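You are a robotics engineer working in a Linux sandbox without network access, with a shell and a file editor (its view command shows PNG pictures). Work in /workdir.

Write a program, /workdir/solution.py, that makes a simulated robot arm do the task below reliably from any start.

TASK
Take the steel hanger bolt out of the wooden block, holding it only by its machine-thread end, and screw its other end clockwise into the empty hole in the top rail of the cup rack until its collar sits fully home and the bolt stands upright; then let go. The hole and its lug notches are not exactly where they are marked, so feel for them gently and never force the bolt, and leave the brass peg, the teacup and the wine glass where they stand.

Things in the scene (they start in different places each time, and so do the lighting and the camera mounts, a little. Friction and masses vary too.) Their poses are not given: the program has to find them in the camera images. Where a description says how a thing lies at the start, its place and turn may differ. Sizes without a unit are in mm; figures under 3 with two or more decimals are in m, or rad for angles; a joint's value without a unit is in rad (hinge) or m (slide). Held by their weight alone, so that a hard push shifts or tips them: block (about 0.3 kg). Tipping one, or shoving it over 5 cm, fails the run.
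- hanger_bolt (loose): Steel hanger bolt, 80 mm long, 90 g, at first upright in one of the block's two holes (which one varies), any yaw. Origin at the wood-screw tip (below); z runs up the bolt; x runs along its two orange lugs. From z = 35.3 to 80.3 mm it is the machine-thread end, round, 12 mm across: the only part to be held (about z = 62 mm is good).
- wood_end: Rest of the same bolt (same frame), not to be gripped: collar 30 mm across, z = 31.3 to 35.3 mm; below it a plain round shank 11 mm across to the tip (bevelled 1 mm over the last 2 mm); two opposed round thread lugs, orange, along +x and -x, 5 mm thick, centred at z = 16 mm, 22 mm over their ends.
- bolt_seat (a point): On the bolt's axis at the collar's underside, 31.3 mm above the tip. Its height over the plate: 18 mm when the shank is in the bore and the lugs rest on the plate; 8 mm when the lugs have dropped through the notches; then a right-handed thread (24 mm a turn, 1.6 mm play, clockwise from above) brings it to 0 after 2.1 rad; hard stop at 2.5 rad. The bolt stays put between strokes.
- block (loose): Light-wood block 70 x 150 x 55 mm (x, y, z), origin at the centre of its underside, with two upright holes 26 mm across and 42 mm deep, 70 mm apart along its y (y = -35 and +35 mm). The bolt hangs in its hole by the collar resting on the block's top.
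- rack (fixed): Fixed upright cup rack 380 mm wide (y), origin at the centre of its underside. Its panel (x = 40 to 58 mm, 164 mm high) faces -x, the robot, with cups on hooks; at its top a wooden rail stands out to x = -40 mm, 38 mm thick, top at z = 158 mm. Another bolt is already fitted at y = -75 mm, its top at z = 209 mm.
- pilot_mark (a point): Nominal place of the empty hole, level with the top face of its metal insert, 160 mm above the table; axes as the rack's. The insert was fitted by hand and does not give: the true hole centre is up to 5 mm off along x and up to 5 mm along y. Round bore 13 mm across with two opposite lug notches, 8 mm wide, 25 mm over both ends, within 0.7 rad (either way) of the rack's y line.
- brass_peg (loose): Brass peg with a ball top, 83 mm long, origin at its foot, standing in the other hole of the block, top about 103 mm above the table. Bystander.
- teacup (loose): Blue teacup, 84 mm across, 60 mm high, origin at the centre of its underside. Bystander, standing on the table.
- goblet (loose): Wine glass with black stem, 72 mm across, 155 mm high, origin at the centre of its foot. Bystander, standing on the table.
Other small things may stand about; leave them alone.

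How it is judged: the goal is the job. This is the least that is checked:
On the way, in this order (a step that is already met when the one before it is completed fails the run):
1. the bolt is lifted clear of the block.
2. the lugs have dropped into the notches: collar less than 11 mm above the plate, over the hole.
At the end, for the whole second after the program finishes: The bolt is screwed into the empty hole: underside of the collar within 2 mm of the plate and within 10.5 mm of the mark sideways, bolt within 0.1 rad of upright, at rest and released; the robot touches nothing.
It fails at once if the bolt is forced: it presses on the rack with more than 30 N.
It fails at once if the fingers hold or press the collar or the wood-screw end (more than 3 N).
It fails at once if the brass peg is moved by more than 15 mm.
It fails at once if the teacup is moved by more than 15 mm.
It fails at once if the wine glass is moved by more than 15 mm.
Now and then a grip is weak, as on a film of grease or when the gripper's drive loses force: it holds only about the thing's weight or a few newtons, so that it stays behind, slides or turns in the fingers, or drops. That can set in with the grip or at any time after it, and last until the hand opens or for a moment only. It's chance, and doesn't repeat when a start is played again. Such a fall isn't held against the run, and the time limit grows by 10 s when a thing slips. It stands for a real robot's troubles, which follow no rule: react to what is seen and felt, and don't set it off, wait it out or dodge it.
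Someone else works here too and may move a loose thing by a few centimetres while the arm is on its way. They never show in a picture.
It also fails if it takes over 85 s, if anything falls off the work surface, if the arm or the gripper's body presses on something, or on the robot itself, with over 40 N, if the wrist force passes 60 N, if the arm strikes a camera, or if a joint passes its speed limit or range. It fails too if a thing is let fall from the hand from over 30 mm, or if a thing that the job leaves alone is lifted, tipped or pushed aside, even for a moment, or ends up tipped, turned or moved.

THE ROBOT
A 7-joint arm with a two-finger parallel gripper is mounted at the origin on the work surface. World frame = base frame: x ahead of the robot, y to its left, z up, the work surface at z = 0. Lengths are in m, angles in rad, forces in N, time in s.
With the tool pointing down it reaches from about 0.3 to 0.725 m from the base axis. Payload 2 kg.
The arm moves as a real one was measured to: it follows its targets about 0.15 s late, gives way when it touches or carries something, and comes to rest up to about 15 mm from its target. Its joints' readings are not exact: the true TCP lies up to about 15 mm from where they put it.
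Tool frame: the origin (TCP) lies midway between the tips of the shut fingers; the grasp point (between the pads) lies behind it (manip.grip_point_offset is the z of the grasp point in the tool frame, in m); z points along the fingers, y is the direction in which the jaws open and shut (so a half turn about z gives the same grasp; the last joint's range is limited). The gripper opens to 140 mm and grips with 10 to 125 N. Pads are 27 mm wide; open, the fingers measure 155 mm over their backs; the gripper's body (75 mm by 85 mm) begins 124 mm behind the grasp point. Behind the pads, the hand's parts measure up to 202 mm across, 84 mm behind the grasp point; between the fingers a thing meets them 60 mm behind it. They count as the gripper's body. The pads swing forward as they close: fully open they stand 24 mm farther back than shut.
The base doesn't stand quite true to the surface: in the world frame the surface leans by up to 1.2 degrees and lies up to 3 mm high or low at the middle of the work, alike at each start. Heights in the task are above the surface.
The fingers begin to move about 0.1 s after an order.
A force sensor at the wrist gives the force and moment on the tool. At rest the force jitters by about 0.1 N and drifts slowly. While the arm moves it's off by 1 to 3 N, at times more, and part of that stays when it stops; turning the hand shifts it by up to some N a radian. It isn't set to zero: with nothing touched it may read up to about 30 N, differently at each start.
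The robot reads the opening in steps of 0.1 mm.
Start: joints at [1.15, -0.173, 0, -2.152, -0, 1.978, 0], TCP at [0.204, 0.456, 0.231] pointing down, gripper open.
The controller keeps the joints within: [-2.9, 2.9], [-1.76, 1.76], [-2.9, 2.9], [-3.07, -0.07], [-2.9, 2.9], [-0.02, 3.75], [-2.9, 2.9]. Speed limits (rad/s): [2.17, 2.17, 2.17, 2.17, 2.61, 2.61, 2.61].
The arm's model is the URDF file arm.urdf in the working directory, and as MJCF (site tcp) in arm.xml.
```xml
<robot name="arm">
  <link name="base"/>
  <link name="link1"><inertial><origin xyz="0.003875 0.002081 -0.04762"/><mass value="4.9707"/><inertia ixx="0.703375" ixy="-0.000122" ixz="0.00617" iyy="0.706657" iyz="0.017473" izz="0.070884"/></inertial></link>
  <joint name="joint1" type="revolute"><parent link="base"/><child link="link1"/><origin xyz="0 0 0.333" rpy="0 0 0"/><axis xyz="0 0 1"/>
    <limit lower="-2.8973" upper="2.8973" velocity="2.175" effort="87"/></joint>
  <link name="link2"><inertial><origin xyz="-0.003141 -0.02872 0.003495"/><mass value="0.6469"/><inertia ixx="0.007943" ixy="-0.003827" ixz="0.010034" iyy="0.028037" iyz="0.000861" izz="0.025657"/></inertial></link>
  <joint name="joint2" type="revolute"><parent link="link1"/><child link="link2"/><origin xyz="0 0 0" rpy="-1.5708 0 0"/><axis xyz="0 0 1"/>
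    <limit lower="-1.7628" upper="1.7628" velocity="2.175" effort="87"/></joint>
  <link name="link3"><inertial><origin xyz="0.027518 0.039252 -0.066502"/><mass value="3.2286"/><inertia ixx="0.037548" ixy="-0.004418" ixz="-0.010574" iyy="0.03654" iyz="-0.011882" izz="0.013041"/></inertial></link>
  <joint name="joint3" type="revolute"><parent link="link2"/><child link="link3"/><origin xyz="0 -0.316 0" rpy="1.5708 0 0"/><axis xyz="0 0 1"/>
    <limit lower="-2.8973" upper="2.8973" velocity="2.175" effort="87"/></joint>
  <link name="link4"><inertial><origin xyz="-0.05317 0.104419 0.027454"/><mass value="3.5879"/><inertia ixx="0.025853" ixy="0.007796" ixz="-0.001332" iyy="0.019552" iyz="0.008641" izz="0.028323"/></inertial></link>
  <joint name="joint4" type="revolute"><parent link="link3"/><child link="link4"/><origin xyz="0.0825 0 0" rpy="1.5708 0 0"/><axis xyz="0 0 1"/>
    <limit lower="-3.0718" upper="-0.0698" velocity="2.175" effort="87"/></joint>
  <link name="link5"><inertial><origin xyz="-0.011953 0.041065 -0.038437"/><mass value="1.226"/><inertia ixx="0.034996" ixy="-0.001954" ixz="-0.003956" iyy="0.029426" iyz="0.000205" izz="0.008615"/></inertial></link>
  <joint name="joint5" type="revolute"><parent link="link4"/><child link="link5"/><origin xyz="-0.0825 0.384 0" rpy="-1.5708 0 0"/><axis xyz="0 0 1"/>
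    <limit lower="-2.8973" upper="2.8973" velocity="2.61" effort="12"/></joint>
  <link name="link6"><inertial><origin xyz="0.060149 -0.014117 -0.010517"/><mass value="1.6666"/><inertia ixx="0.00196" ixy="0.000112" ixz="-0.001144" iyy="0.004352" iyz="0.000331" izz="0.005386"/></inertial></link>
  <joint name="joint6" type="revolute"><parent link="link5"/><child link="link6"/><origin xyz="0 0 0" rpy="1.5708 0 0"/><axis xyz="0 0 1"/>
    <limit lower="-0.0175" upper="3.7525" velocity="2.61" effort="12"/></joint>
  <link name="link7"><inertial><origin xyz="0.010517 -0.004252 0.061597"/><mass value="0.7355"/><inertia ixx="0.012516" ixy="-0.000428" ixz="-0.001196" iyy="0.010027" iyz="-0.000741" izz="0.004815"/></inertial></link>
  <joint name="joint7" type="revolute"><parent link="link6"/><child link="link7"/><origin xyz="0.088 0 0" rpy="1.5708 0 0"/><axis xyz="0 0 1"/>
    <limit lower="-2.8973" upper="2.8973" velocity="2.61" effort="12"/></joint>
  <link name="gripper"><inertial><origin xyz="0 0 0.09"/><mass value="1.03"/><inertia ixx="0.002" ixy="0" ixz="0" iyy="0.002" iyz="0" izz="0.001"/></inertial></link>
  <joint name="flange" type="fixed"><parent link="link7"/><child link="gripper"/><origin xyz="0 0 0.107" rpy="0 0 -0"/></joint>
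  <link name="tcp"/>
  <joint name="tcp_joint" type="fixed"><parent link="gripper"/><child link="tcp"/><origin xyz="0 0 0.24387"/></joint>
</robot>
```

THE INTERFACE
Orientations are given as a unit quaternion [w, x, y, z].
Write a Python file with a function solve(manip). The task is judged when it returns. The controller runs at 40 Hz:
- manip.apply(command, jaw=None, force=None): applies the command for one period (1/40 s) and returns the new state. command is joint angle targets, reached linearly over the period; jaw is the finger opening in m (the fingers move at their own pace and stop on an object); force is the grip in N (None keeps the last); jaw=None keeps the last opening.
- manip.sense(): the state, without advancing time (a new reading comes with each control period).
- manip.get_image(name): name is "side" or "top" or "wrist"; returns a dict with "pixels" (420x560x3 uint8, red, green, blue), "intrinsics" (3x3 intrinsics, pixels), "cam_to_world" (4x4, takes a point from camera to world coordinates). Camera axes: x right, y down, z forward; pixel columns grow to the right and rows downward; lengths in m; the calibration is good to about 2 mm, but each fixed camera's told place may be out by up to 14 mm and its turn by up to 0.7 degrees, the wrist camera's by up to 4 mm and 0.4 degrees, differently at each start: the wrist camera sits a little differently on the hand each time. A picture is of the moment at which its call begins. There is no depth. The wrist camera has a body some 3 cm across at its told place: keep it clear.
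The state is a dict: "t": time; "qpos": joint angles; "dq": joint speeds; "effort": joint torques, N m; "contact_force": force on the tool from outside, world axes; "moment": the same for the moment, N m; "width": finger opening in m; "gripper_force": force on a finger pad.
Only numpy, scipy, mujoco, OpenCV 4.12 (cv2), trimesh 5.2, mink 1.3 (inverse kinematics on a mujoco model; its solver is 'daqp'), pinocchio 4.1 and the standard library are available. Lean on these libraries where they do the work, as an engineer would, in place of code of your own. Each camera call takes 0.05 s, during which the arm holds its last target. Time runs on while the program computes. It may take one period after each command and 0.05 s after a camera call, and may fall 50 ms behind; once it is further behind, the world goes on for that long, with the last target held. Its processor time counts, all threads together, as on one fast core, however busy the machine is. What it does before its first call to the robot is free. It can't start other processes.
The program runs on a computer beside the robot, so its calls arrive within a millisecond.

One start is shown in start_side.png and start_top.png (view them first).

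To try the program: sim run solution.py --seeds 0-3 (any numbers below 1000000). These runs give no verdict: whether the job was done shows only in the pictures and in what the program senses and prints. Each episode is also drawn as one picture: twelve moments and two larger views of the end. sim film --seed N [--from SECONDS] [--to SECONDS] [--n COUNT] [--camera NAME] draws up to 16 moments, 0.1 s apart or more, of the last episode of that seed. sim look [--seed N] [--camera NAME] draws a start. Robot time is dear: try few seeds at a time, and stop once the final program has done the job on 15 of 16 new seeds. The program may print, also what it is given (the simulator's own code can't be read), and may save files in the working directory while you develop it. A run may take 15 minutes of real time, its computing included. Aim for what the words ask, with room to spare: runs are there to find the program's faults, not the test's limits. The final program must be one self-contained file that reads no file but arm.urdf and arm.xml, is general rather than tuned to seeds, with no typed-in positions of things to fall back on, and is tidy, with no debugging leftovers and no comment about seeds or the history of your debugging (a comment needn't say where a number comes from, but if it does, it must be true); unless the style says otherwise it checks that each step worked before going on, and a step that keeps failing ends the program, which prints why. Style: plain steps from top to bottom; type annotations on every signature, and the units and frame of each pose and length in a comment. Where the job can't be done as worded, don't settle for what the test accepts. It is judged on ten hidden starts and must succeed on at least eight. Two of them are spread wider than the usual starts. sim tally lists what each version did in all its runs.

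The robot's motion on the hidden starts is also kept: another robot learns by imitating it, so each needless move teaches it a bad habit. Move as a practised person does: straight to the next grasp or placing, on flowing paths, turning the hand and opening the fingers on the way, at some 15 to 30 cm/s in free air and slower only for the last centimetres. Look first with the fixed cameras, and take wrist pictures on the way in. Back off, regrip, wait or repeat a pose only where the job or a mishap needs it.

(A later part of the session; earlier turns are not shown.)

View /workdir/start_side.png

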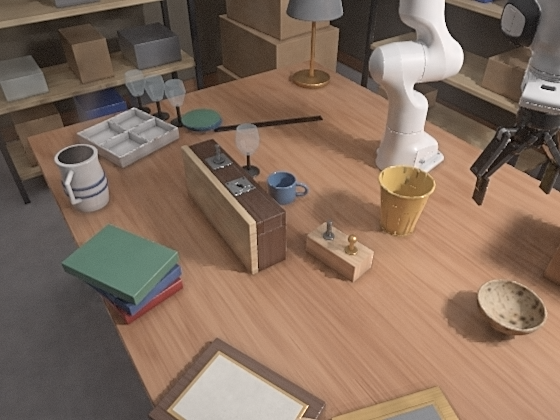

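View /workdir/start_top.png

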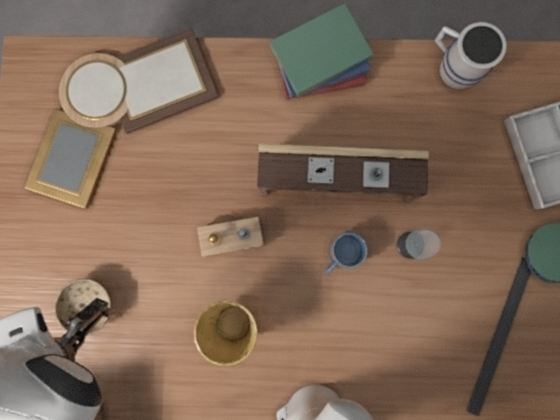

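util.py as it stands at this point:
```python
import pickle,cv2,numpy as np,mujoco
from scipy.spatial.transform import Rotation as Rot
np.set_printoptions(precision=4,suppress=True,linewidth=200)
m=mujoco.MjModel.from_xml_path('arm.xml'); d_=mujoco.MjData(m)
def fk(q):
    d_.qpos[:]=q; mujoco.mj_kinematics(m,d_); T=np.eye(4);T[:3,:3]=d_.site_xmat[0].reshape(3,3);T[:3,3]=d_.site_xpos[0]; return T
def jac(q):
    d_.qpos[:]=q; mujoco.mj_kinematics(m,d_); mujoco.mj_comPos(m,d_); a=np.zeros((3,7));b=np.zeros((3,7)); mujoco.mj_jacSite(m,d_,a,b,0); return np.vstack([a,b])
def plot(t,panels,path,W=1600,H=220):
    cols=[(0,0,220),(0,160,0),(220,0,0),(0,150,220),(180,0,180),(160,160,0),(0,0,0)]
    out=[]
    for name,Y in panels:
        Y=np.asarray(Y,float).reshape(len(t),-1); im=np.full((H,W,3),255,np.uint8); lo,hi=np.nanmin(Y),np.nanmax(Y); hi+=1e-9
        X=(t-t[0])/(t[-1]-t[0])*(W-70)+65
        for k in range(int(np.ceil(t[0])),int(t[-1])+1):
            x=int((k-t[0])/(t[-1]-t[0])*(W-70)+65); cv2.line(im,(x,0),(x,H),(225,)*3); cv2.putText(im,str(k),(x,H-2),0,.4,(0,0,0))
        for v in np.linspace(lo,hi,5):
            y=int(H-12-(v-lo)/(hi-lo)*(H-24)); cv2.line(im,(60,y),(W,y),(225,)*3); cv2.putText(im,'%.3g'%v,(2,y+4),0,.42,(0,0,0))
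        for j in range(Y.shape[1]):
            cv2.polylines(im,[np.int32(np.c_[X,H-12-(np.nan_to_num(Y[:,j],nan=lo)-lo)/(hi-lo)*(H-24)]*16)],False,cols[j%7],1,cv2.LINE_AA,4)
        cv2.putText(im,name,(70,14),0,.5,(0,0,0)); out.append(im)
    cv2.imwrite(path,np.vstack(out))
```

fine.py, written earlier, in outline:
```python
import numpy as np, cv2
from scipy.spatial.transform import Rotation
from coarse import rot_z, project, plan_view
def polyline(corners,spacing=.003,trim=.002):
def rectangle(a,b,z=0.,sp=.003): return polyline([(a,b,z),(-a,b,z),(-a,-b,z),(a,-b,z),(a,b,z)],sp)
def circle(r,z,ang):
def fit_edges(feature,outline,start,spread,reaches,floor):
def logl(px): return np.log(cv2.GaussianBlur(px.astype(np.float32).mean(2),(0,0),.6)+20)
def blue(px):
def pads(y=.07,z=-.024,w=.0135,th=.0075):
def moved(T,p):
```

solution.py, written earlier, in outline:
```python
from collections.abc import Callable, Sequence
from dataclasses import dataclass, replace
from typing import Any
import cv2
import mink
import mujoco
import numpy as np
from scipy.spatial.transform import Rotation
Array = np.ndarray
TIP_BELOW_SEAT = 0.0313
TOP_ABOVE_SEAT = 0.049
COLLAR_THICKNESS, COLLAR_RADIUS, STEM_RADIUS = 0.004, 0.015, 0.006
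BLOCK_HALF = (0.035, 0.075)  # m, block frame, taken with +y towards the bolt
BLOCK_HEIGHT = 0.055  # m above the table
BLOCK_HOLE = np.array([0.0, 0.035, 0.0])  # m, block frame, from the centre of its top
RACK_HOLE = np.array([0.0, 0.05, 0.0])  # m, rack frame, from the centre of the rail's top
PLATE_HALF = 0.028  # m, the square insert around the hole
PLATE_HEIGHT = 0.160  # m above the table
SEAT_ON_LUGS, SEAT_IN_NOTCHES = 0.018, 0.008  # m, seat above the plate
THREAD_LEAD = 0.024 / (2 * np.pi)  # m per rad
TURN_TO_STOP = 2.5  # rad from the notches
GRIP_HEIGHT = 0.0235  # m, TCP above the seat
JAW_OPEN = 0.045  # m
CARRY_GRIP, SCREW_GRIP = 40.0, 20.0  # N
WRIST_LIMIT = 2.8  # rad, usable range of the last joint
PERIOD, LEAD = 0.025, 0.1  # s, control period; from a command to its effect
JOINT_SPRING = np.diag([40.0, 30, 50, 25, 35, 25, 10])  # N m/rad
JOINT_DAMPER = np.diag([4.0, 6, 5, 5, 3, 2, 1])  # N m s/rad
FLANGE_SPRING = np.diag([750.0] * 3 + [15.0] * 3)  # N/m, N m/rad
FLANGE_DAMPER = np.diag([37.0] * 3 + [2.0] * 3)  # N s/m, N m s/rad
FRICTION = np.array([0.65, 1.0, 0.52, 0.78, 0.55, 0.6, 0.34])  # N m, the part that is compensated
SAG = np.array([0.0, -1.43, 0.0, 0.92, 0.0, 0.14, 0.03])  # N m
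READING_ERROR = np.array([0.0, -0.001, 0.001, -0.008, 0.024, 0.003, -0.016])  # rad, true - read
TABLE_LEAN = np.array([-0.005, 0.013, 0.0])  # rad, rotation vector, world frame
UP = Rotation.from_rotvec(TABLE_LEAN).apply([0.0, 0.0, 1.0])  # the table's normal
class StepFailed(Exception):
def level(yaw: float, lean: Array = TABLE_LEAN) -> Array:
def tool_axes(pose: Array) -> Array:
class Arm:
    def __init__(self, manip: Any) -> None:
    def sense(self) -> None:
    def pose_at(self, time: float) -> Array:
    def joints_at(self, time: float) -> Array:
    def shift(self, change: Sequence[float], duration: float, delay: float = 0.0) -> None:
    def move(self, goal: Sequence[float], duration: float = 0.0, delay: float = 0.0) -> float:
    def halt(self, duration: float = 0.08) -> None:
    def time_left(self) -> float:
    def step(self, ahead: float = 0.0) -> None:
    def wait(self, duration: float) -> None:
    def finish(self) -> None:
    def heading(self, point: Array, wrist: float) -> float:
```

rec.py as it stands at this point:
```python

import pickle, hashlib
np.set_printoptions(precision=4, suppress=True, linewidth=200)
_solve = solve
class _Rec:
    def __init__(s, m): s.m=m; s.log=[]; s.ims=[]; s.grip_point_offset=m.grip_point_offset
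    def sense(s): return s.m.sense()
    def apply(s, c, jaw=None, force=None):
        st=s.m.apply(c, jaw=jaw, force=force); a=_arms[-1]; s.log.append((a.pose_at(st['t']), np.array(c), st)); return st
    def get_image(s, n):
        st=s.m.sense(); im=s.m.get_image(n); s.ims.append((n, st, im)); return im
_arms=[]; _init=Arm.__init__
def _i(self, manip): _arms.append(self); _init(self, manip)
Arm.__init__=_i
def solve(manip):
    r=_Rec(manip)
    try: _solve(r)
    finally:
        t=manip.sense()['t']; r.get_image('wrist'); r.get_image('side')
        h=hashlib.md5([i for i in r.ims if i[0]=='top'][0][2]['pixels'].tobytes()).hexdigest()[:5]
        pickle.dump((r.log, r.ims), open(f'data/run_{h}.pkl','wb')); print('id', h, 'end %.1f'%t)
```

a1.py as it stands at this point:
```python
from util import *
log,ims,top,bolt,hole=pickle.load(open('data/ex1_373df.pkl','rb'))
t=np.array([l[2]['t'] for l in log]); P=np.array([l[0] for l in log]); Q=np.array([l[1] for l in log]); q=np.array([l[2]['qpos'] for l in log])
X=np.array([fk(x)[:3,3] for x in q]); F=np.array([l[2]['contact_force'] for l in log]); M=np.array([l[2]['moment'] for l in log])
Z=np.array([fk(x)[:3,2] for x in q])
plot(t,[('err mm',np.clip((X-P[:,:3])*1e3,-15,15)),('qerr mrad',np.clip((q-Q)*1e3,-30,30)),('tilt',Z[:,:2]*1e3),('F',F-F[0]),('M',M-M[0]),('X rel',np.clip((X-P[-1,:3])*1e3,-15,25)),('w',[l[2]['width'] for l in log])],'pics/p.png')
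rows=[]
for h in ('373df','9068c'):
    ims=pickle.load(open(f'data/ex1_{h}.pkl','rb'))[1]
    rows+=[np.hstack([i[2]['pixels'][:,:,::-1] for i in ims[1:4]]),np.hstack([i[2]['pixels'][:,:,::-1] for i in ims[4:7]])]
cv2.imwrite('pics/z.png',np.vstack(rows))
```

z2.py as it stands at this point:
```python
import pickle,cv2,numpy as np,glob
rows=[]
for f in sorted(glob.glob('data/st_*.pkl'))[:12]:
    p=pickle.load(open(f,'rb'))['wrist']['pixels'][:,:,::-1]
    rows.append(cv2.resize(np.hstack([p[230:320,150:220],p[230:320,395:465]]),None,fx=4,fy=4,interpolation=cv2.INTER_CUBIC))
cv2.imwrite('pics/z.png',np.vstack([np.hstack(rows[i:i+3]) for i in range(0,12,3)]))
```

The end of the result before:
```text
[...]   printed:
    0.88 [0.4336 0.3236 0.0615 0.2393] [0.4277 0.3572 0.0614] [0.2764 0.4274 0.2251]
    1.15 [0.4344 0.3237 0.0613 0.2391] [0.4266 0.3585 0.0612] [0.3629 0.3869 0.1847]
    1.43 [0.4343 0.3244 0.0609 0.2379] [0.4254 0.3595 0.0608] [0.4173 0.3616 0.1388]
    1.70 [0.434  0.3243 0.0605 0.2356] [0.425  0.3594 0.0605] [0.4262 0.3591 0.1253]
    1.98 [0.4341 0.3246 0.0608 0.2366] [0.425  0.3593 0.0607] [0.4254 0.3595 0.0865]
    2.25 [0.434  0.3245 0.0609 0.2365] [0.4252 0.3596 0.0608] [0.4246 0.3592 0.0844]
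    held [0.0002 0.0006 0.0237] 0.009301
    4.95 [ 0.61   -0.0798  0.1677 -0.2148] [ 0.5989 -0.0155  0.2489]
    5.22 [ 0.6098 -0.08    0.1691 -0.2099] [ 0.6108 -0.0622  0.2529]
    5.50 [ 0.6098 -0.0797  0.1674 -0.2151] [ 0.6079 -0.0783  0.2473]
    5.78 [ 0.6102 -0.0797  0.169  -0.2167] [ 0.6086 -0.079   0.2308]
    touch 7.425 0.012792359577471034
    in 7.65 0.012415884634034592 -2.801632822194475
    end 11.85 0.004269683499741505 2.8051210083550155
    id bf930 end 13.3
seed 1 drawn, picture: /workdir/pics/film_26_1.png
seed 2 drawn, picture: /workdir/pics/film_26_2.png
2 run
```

```bash
cd /workdir; cat > pl.py <<'E'
from util import *; import sys; from fine import show
import solution as S
h=sys.argv[1]; t0=float(sys.argv[2]); t1=float(sys.argv[3]) if len(sys.argv)>3 else 99
log,ims=pickle.load(open(f'data/run_{h}.pkl','rb')); log=[l for l in log if t0<=l[2]['t']<=t1]
t=np.array([l[2]['t'] for l in log]); P=np.array([l[0] for l in log]); q=np.array([l[2]['qpos'] for l in log])+S.READING_ERROR
X=np.array([fk(x)[:3,3] for x in q]); F=np.array([l[2]['contact_force'] for l in log]); M=np.array([l[2]['moment'] for l in log]); Z=np.array([fk(x)[:3,2] for x in q])
plot(t,[('err mm',np.clip((X-P[:,:3])*1e3,-15,15)),('z, zref',np.c_[X[:,2],P[:,2]]*1e3),('tilt',(Z+S.UP)[:,:2]*1e3),('F',F-F[0]),('Mz',(M-M[0])[:,2]),('q7',q[:,6]),('width, grip',[(l[2]['width']*1e3,l[2]['gripper_force']) for l in log])],'pics/p.png',H=190)
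W=[]
for n,st,im in ims:
    if n=='wrist' and t0<=st['t']<=t1+2: o=show(im,[],(245,170,365,300),3); cv2.putText(o,'%.2f'%st['t'],(5,20),0,.6,(0,255,255),2); W.append(o)
W=W[-15:]; W+=[W[0]*0]*(-len(W)%5); cv2.imwrite('pics/z.png',np.vstack([np.hstack(W[i:i+5]) for i in range(0,len(W),5)]))
E
python pl.py 8a969 4.3; cp pics/p.png pics/p1.png; cp pics/z.png pics/z1.png; python pl.py bf930 4.8
```

View /workdir/pics/p1.png

View /workdir/pics/p.png

View /workdir/pics/z.png

View /workdir/pics/film_26_1.png

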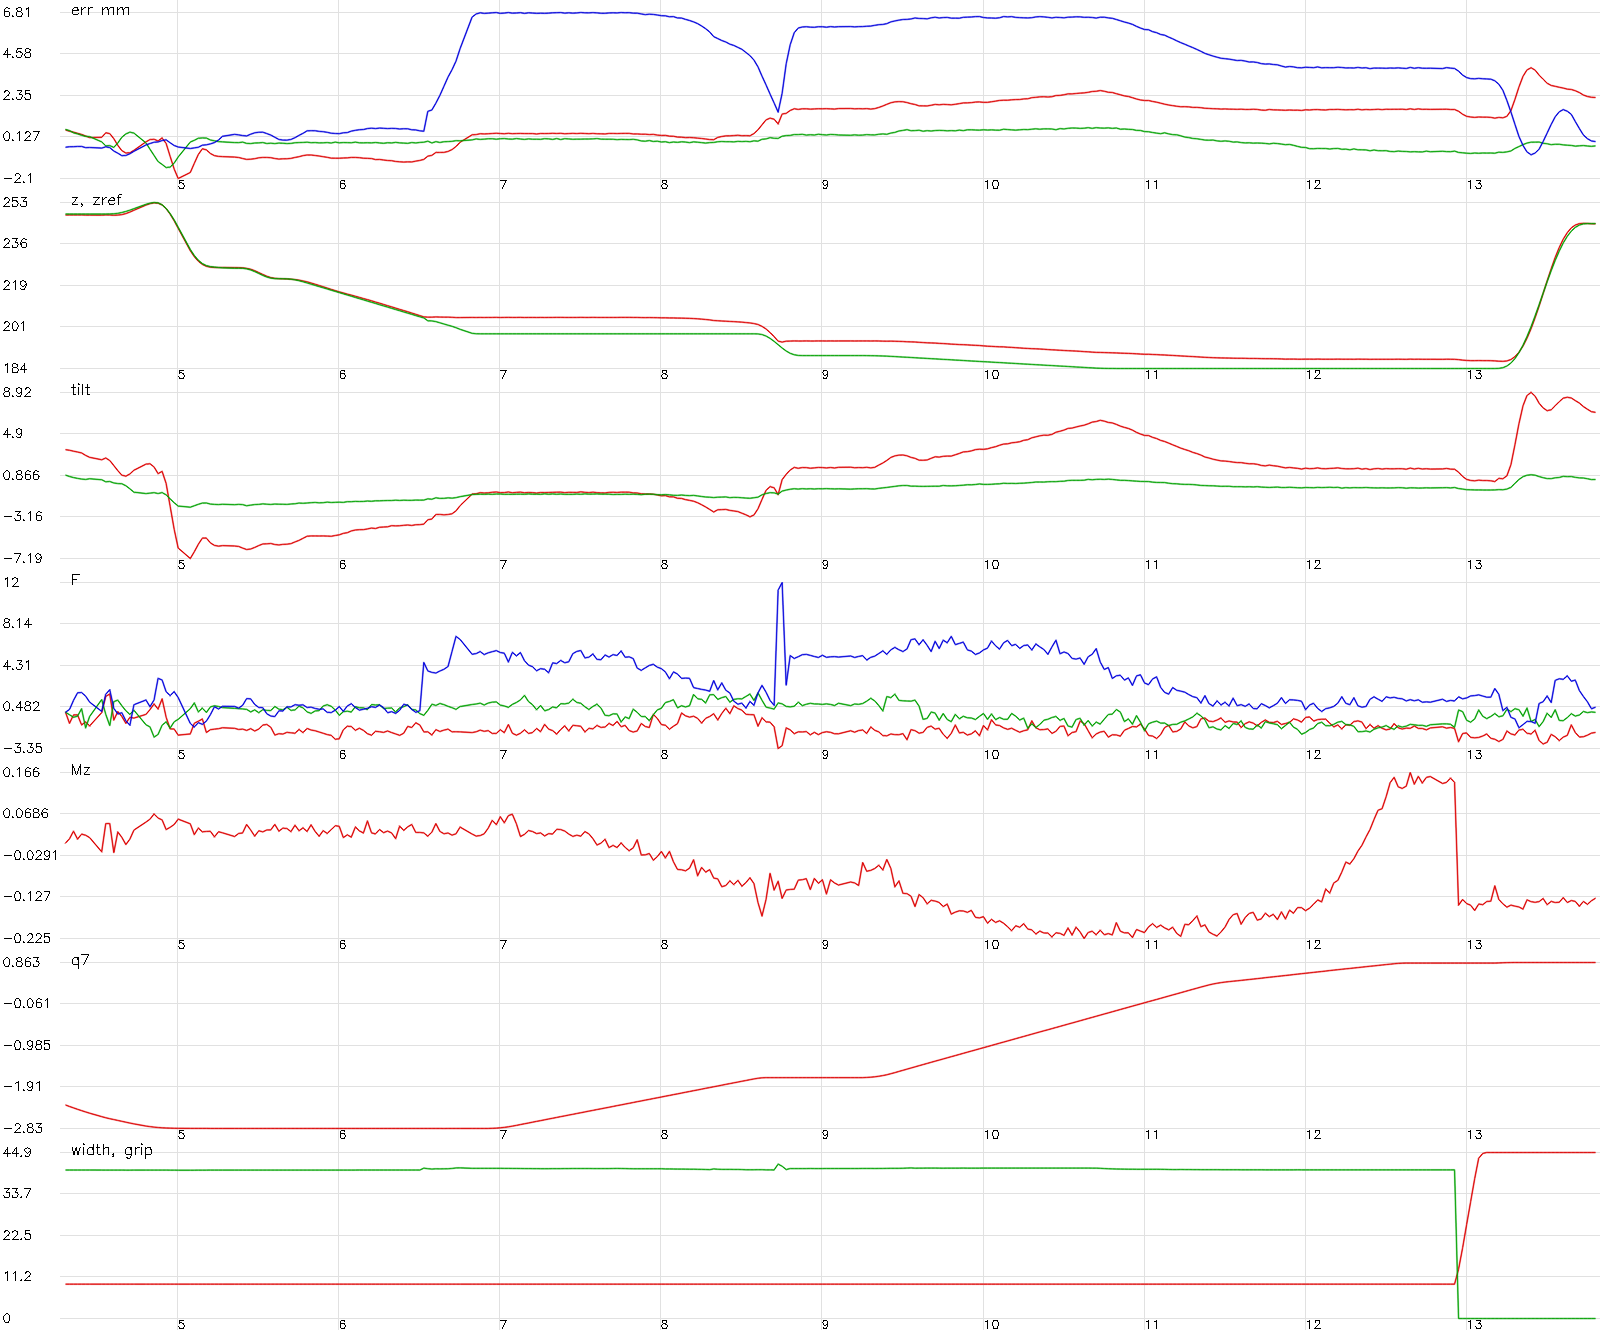

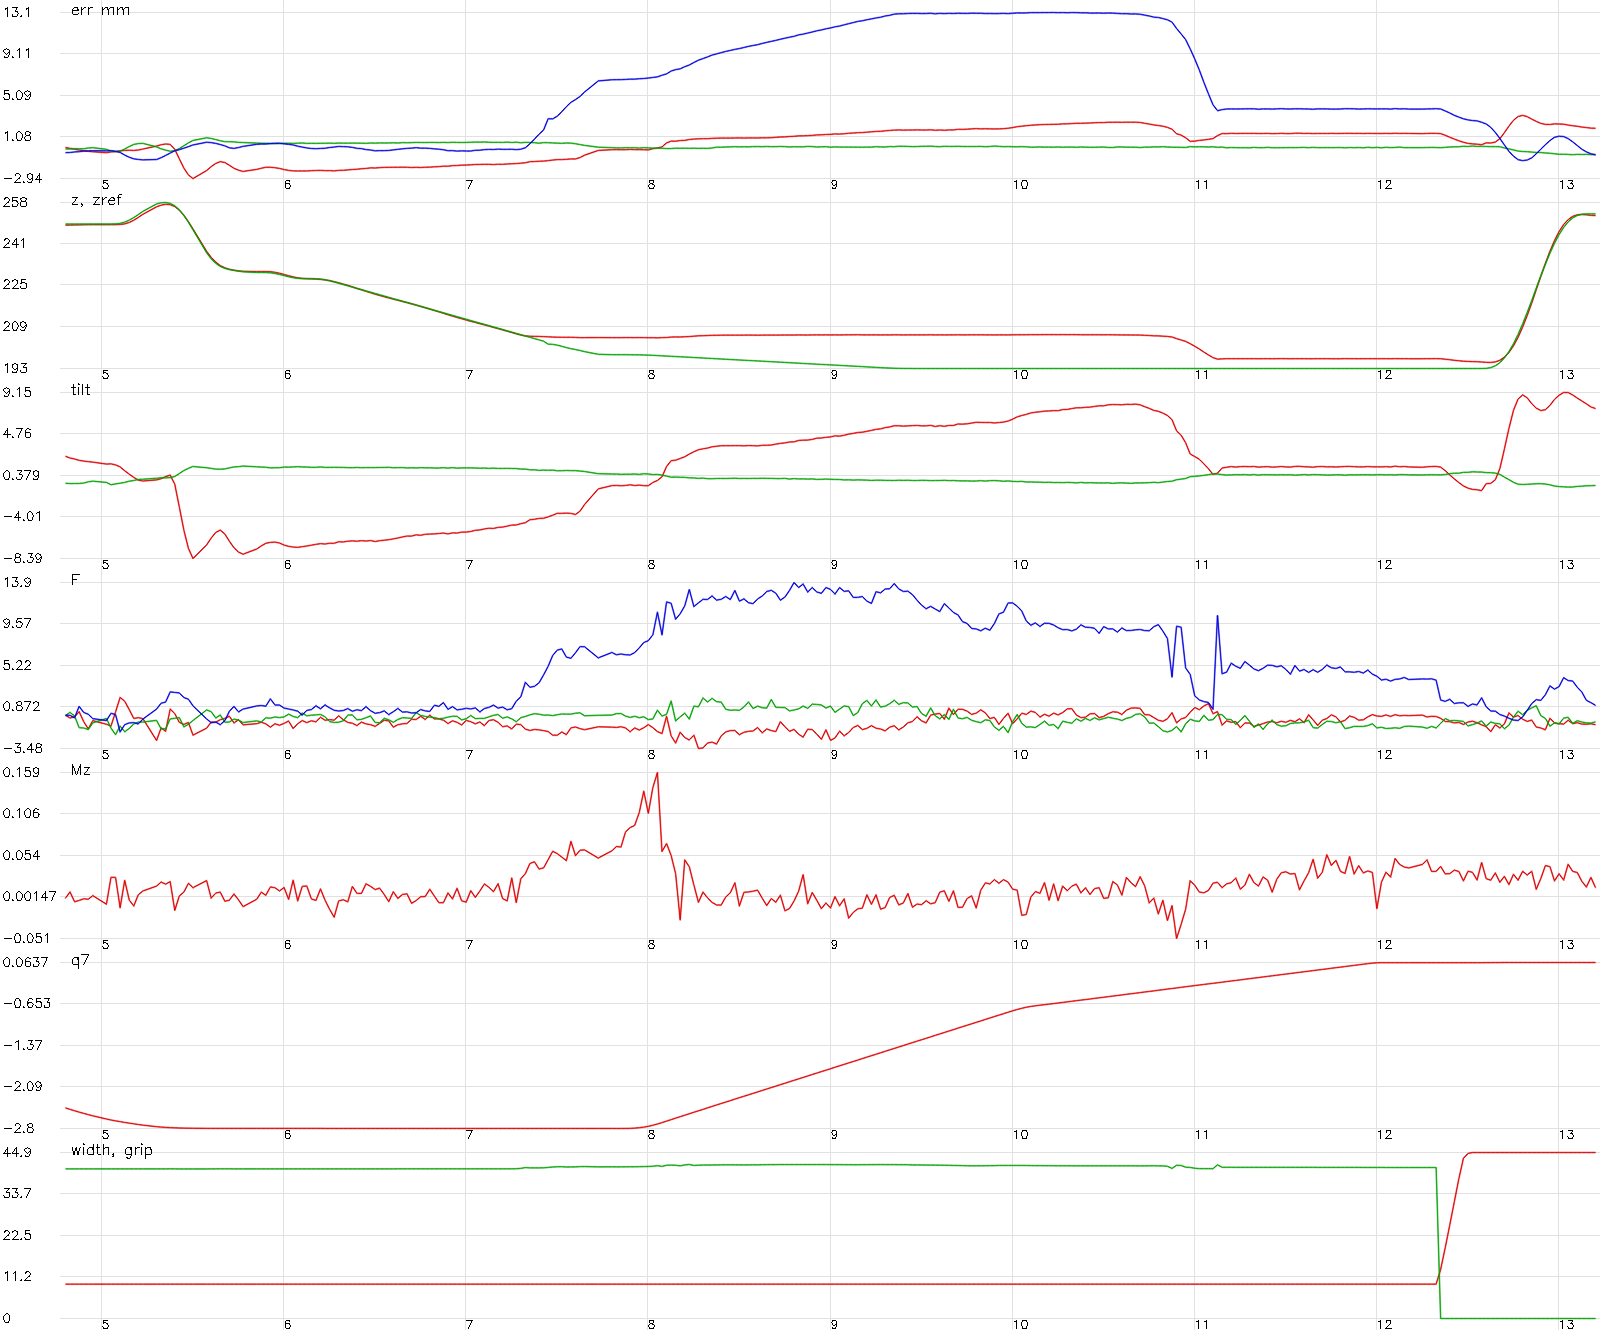

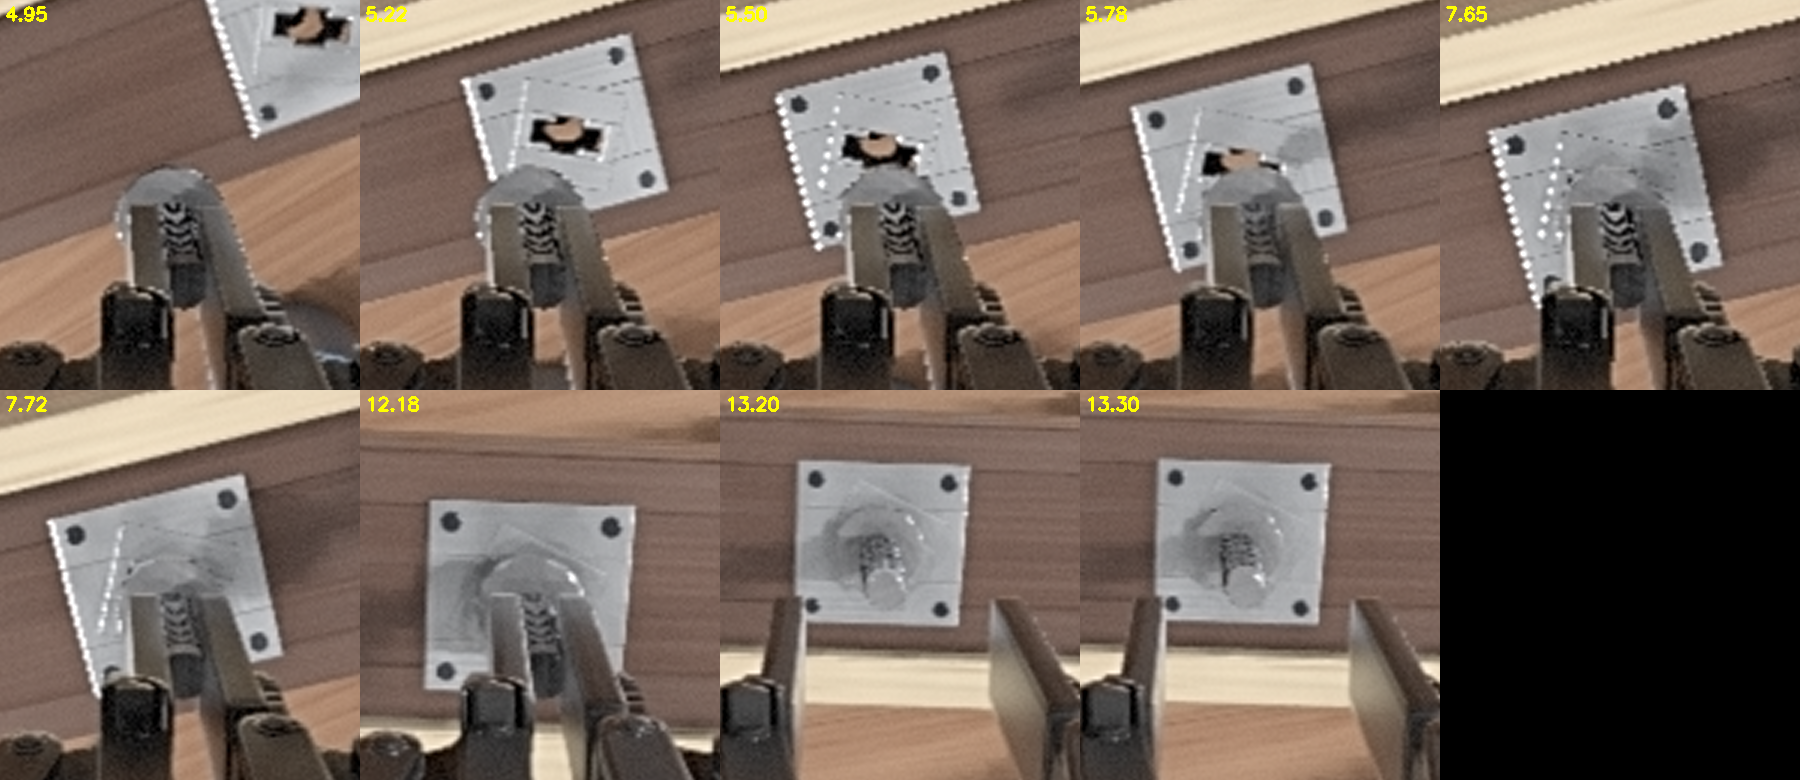

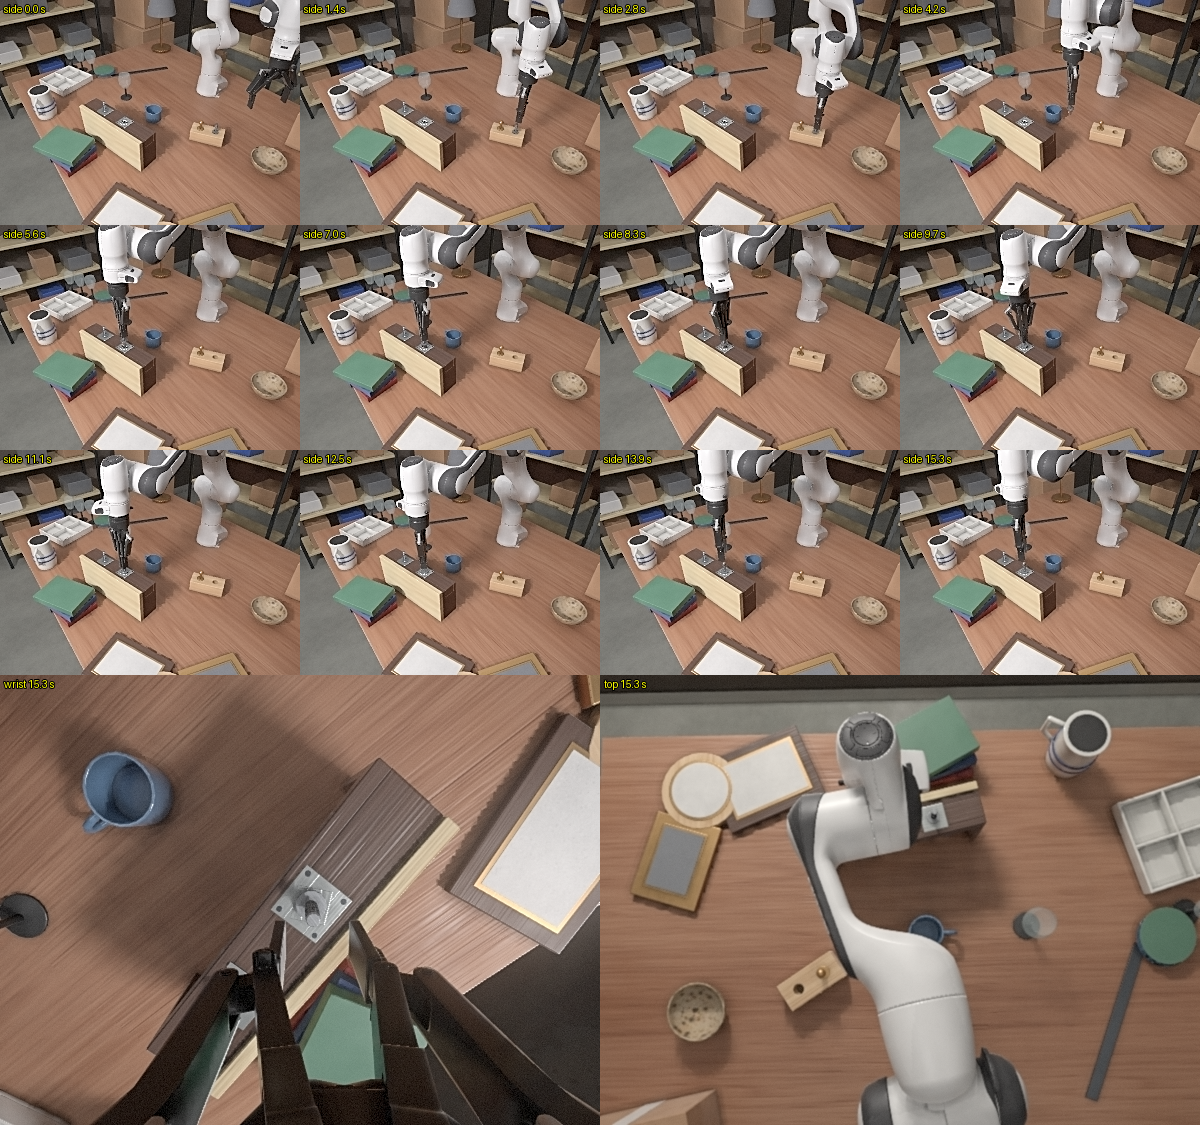

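```bash
cd /workdir; cat > t2.py <<'E'
from util import *; import solution as S; from fine import show
from dataclasses import replace
class FA: pass
def load(h):
    log,ims=pickle.load(open(f'data/run_{h}.pkl','rb'))
    a=FA(); a.sense=lambda:None; a.model=m; a.state=ims[0][1]; a.manip=FA(); a.manip.get_image=lambda n:ims[0][2]
    mount=S.calibrate_wrist_camera(a)
    return mount,[(st['t'],S.View(im['pixels'],im['intrinsics'],fk(st['qpos']+S.READING_ERROR)@mount),st) for n,st,im in ims if n=='wrist'],log
if __name__=='__main__':
  O=[]
  for h,g in (('8a969',[0.6535,0.1174,0.1635,0.2121]),('bf930',[0.61,-0.0798,0.1645,-0.2148])):
    mount,V,_=load(h); g=np.array(g)
    for t,v,st in V:
        if 4.3<t<6:
            L=v.feature(S.BRIGHTNESS)
            def scr(p): return np.concatenate([S.arc(.0027,0,0,6.28)[:,::-1]*[p[5]/.0027,p[5]/.0027,1]+[a*p[4],b*p[4],0] for a in(1,-1) for b in (1,-1)])
            ol=lambda p:v.project(scr(p)@S.level(p[3]).T+p[:3])
            p,q=S.fit_edges(L,ol,np.r_[g,.022,.0027],[.003,.003,1e-5,.05,.002,.001],(3,2,2))
            p2,q2=S.fit_edges(L,lambda p:v.project(S.rectangle(.028,.028)*p[4]@S.level(p[3]).T+p[:3]),np.r_[g,1],[.003,.003,1e-5,.05,.05],(3,2,2))
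            key=S.polyline([(.004,.0125,0),(-.004,.0125,0),(-.004,.0065,0)],.0012); key=np.concatenate([key,key*[1,-1,1],key*[-1,1,1],key*[-1,-1,1]])
            k1=S.polyline([(.004,.0065,0),(.004,.0125,0),(-.004,.0125,0),(-.004,.0065,0)],.0012)[:,::-1]; key=np.concatenate([k1,k1*[-1,-1,1]])
            best=max((S.fit_edges(L,lambda p:v.project(key@S.level(p[3]).T+p[:3]),np.r_[p[:3],g[3]+a],[.002,.002,1e-5,.1],(2,2)) for a in np.arange(-.7,.71,.1)),key=lambda r:r[1])
            print('%.2f'%t,'screws',p*1e3,'%.2f'%q,'edge',(p2[:2]-p[:2])*1e3,'%.3f'%p2[4],'key',(best[0][:2]-p[:2])*1e3,'%.2f'%best[1])
            c=v.project(g[:3]); O.append(show({'pixels':v.pixels},np.r_[ol(p)[:,0],v.project(key@S.level(best[0][3]).T+best[0][:3])[:,0]],(int(c[0])-45,int(c[1])-45,int(c[0])+45,int(c[1])+45),5))
        if 2.9<t<8:
            vt=replace(v,pose=mount)
            out=np.concatenate([S.arc(.015,0,-1.0,1.0),S.arc(.006,.049,2.5,3.8)])*[-1,1,-1]
            p,q=S.fit_edges(v.blueness(),lambda p:vt.project(out+[p[0],0,p[1]]),[0,.024],[.0007,.01],(8,4,2)); print('   held %.2f'%t,p*1e3,'%.2f'%q)
  cv2.imwrite('pics/z.png',np.vstack([np.hstack(O[:4]),np.hstack(O[-4:])]))
E
python t2.py
```

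View /workdir/pics/z.png

```text
   held 3.08 [ 1.6231 34.5302] 0.76
4.45 screws [652.3949 116.984  163.5    211.6412  21.9506   2.7566] 1.00 edge [0.3563 0.2862] 0.998 key [0.4479 0.3807] 1.00
   held 4.45 [ 0.9204 31.625 ] 0.84
4.72 screws [652.9433 117.1048 163.5    211.9467  21.9927   2.7057] 1.00 edge [0.5192 0.103 ] 0.999 key [0.1941 0.2264] 1.00
   held 4.72 [ 0.6382 30.9705] 0.63
5.00 screws [653.1131 117.2526 163.5    211.399   21.987    2.7051] 0.90 edge [0.7611 0.1683] 0.996 key [1.8271 1.1897] 0.91
   held 5.00 [ 0.3252 30.1463] 0.45
5.28 screws [653.1532 117.3096 163.5    211.2731  21.9783   2.712 ] 0.94 edge [0.7852 0.145 ] 0.995 key [1.0678 1.0185] 0.78
   held 5.28 [ 0.711  30.3351] 0.29
   held 6.75 [-0.0226 27.3136] 0.16
   held 3.12 [ 0.5581 29.961 ] 0.74
4.95 screws [ 609.1019  -80.7086  164.5    -214.318    22.0534    2.4451] 1.00 edge [0.1273 0.5345] 1.011 key [-0.5245  0.1614] 0.91
   held 4.95 [ 0.3564 24.2037] 0.71
5.22 screws [ 608.7182  -80.2934  164.5    -214.4216   22.0393    2.6433] 0.76 edge [-0.2107  0.4267] 1.016 key [-0.2456 -0.3738] 0.81
   held 5.22 [-0.0903 30.5733] 0.21
5.50 screws [ 609.1624  -79.912   164.5    -221.4839   22.0358    2.5881] 1.00 edge [-0.1102  0.3753] 1.009 key [-0.2595 -0.2424] 0.88
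   held 5.50 [ 0.4142 31.6016] 0.42
5.78 screws [ 609.0967  -79.9164  164.5    -216.4566   22.051     2.6057] 1.00 edge [-0.2655  0.5468] 1.016 key [ 0.8495 -0.6281] 0.75
   held 5.78 [ 0.1584 25.1554] 0.37
   held 7.65 [-0.0836 30.0896] 0.13
   held 7.72 [-0.0239 23.5559] 0.13
```

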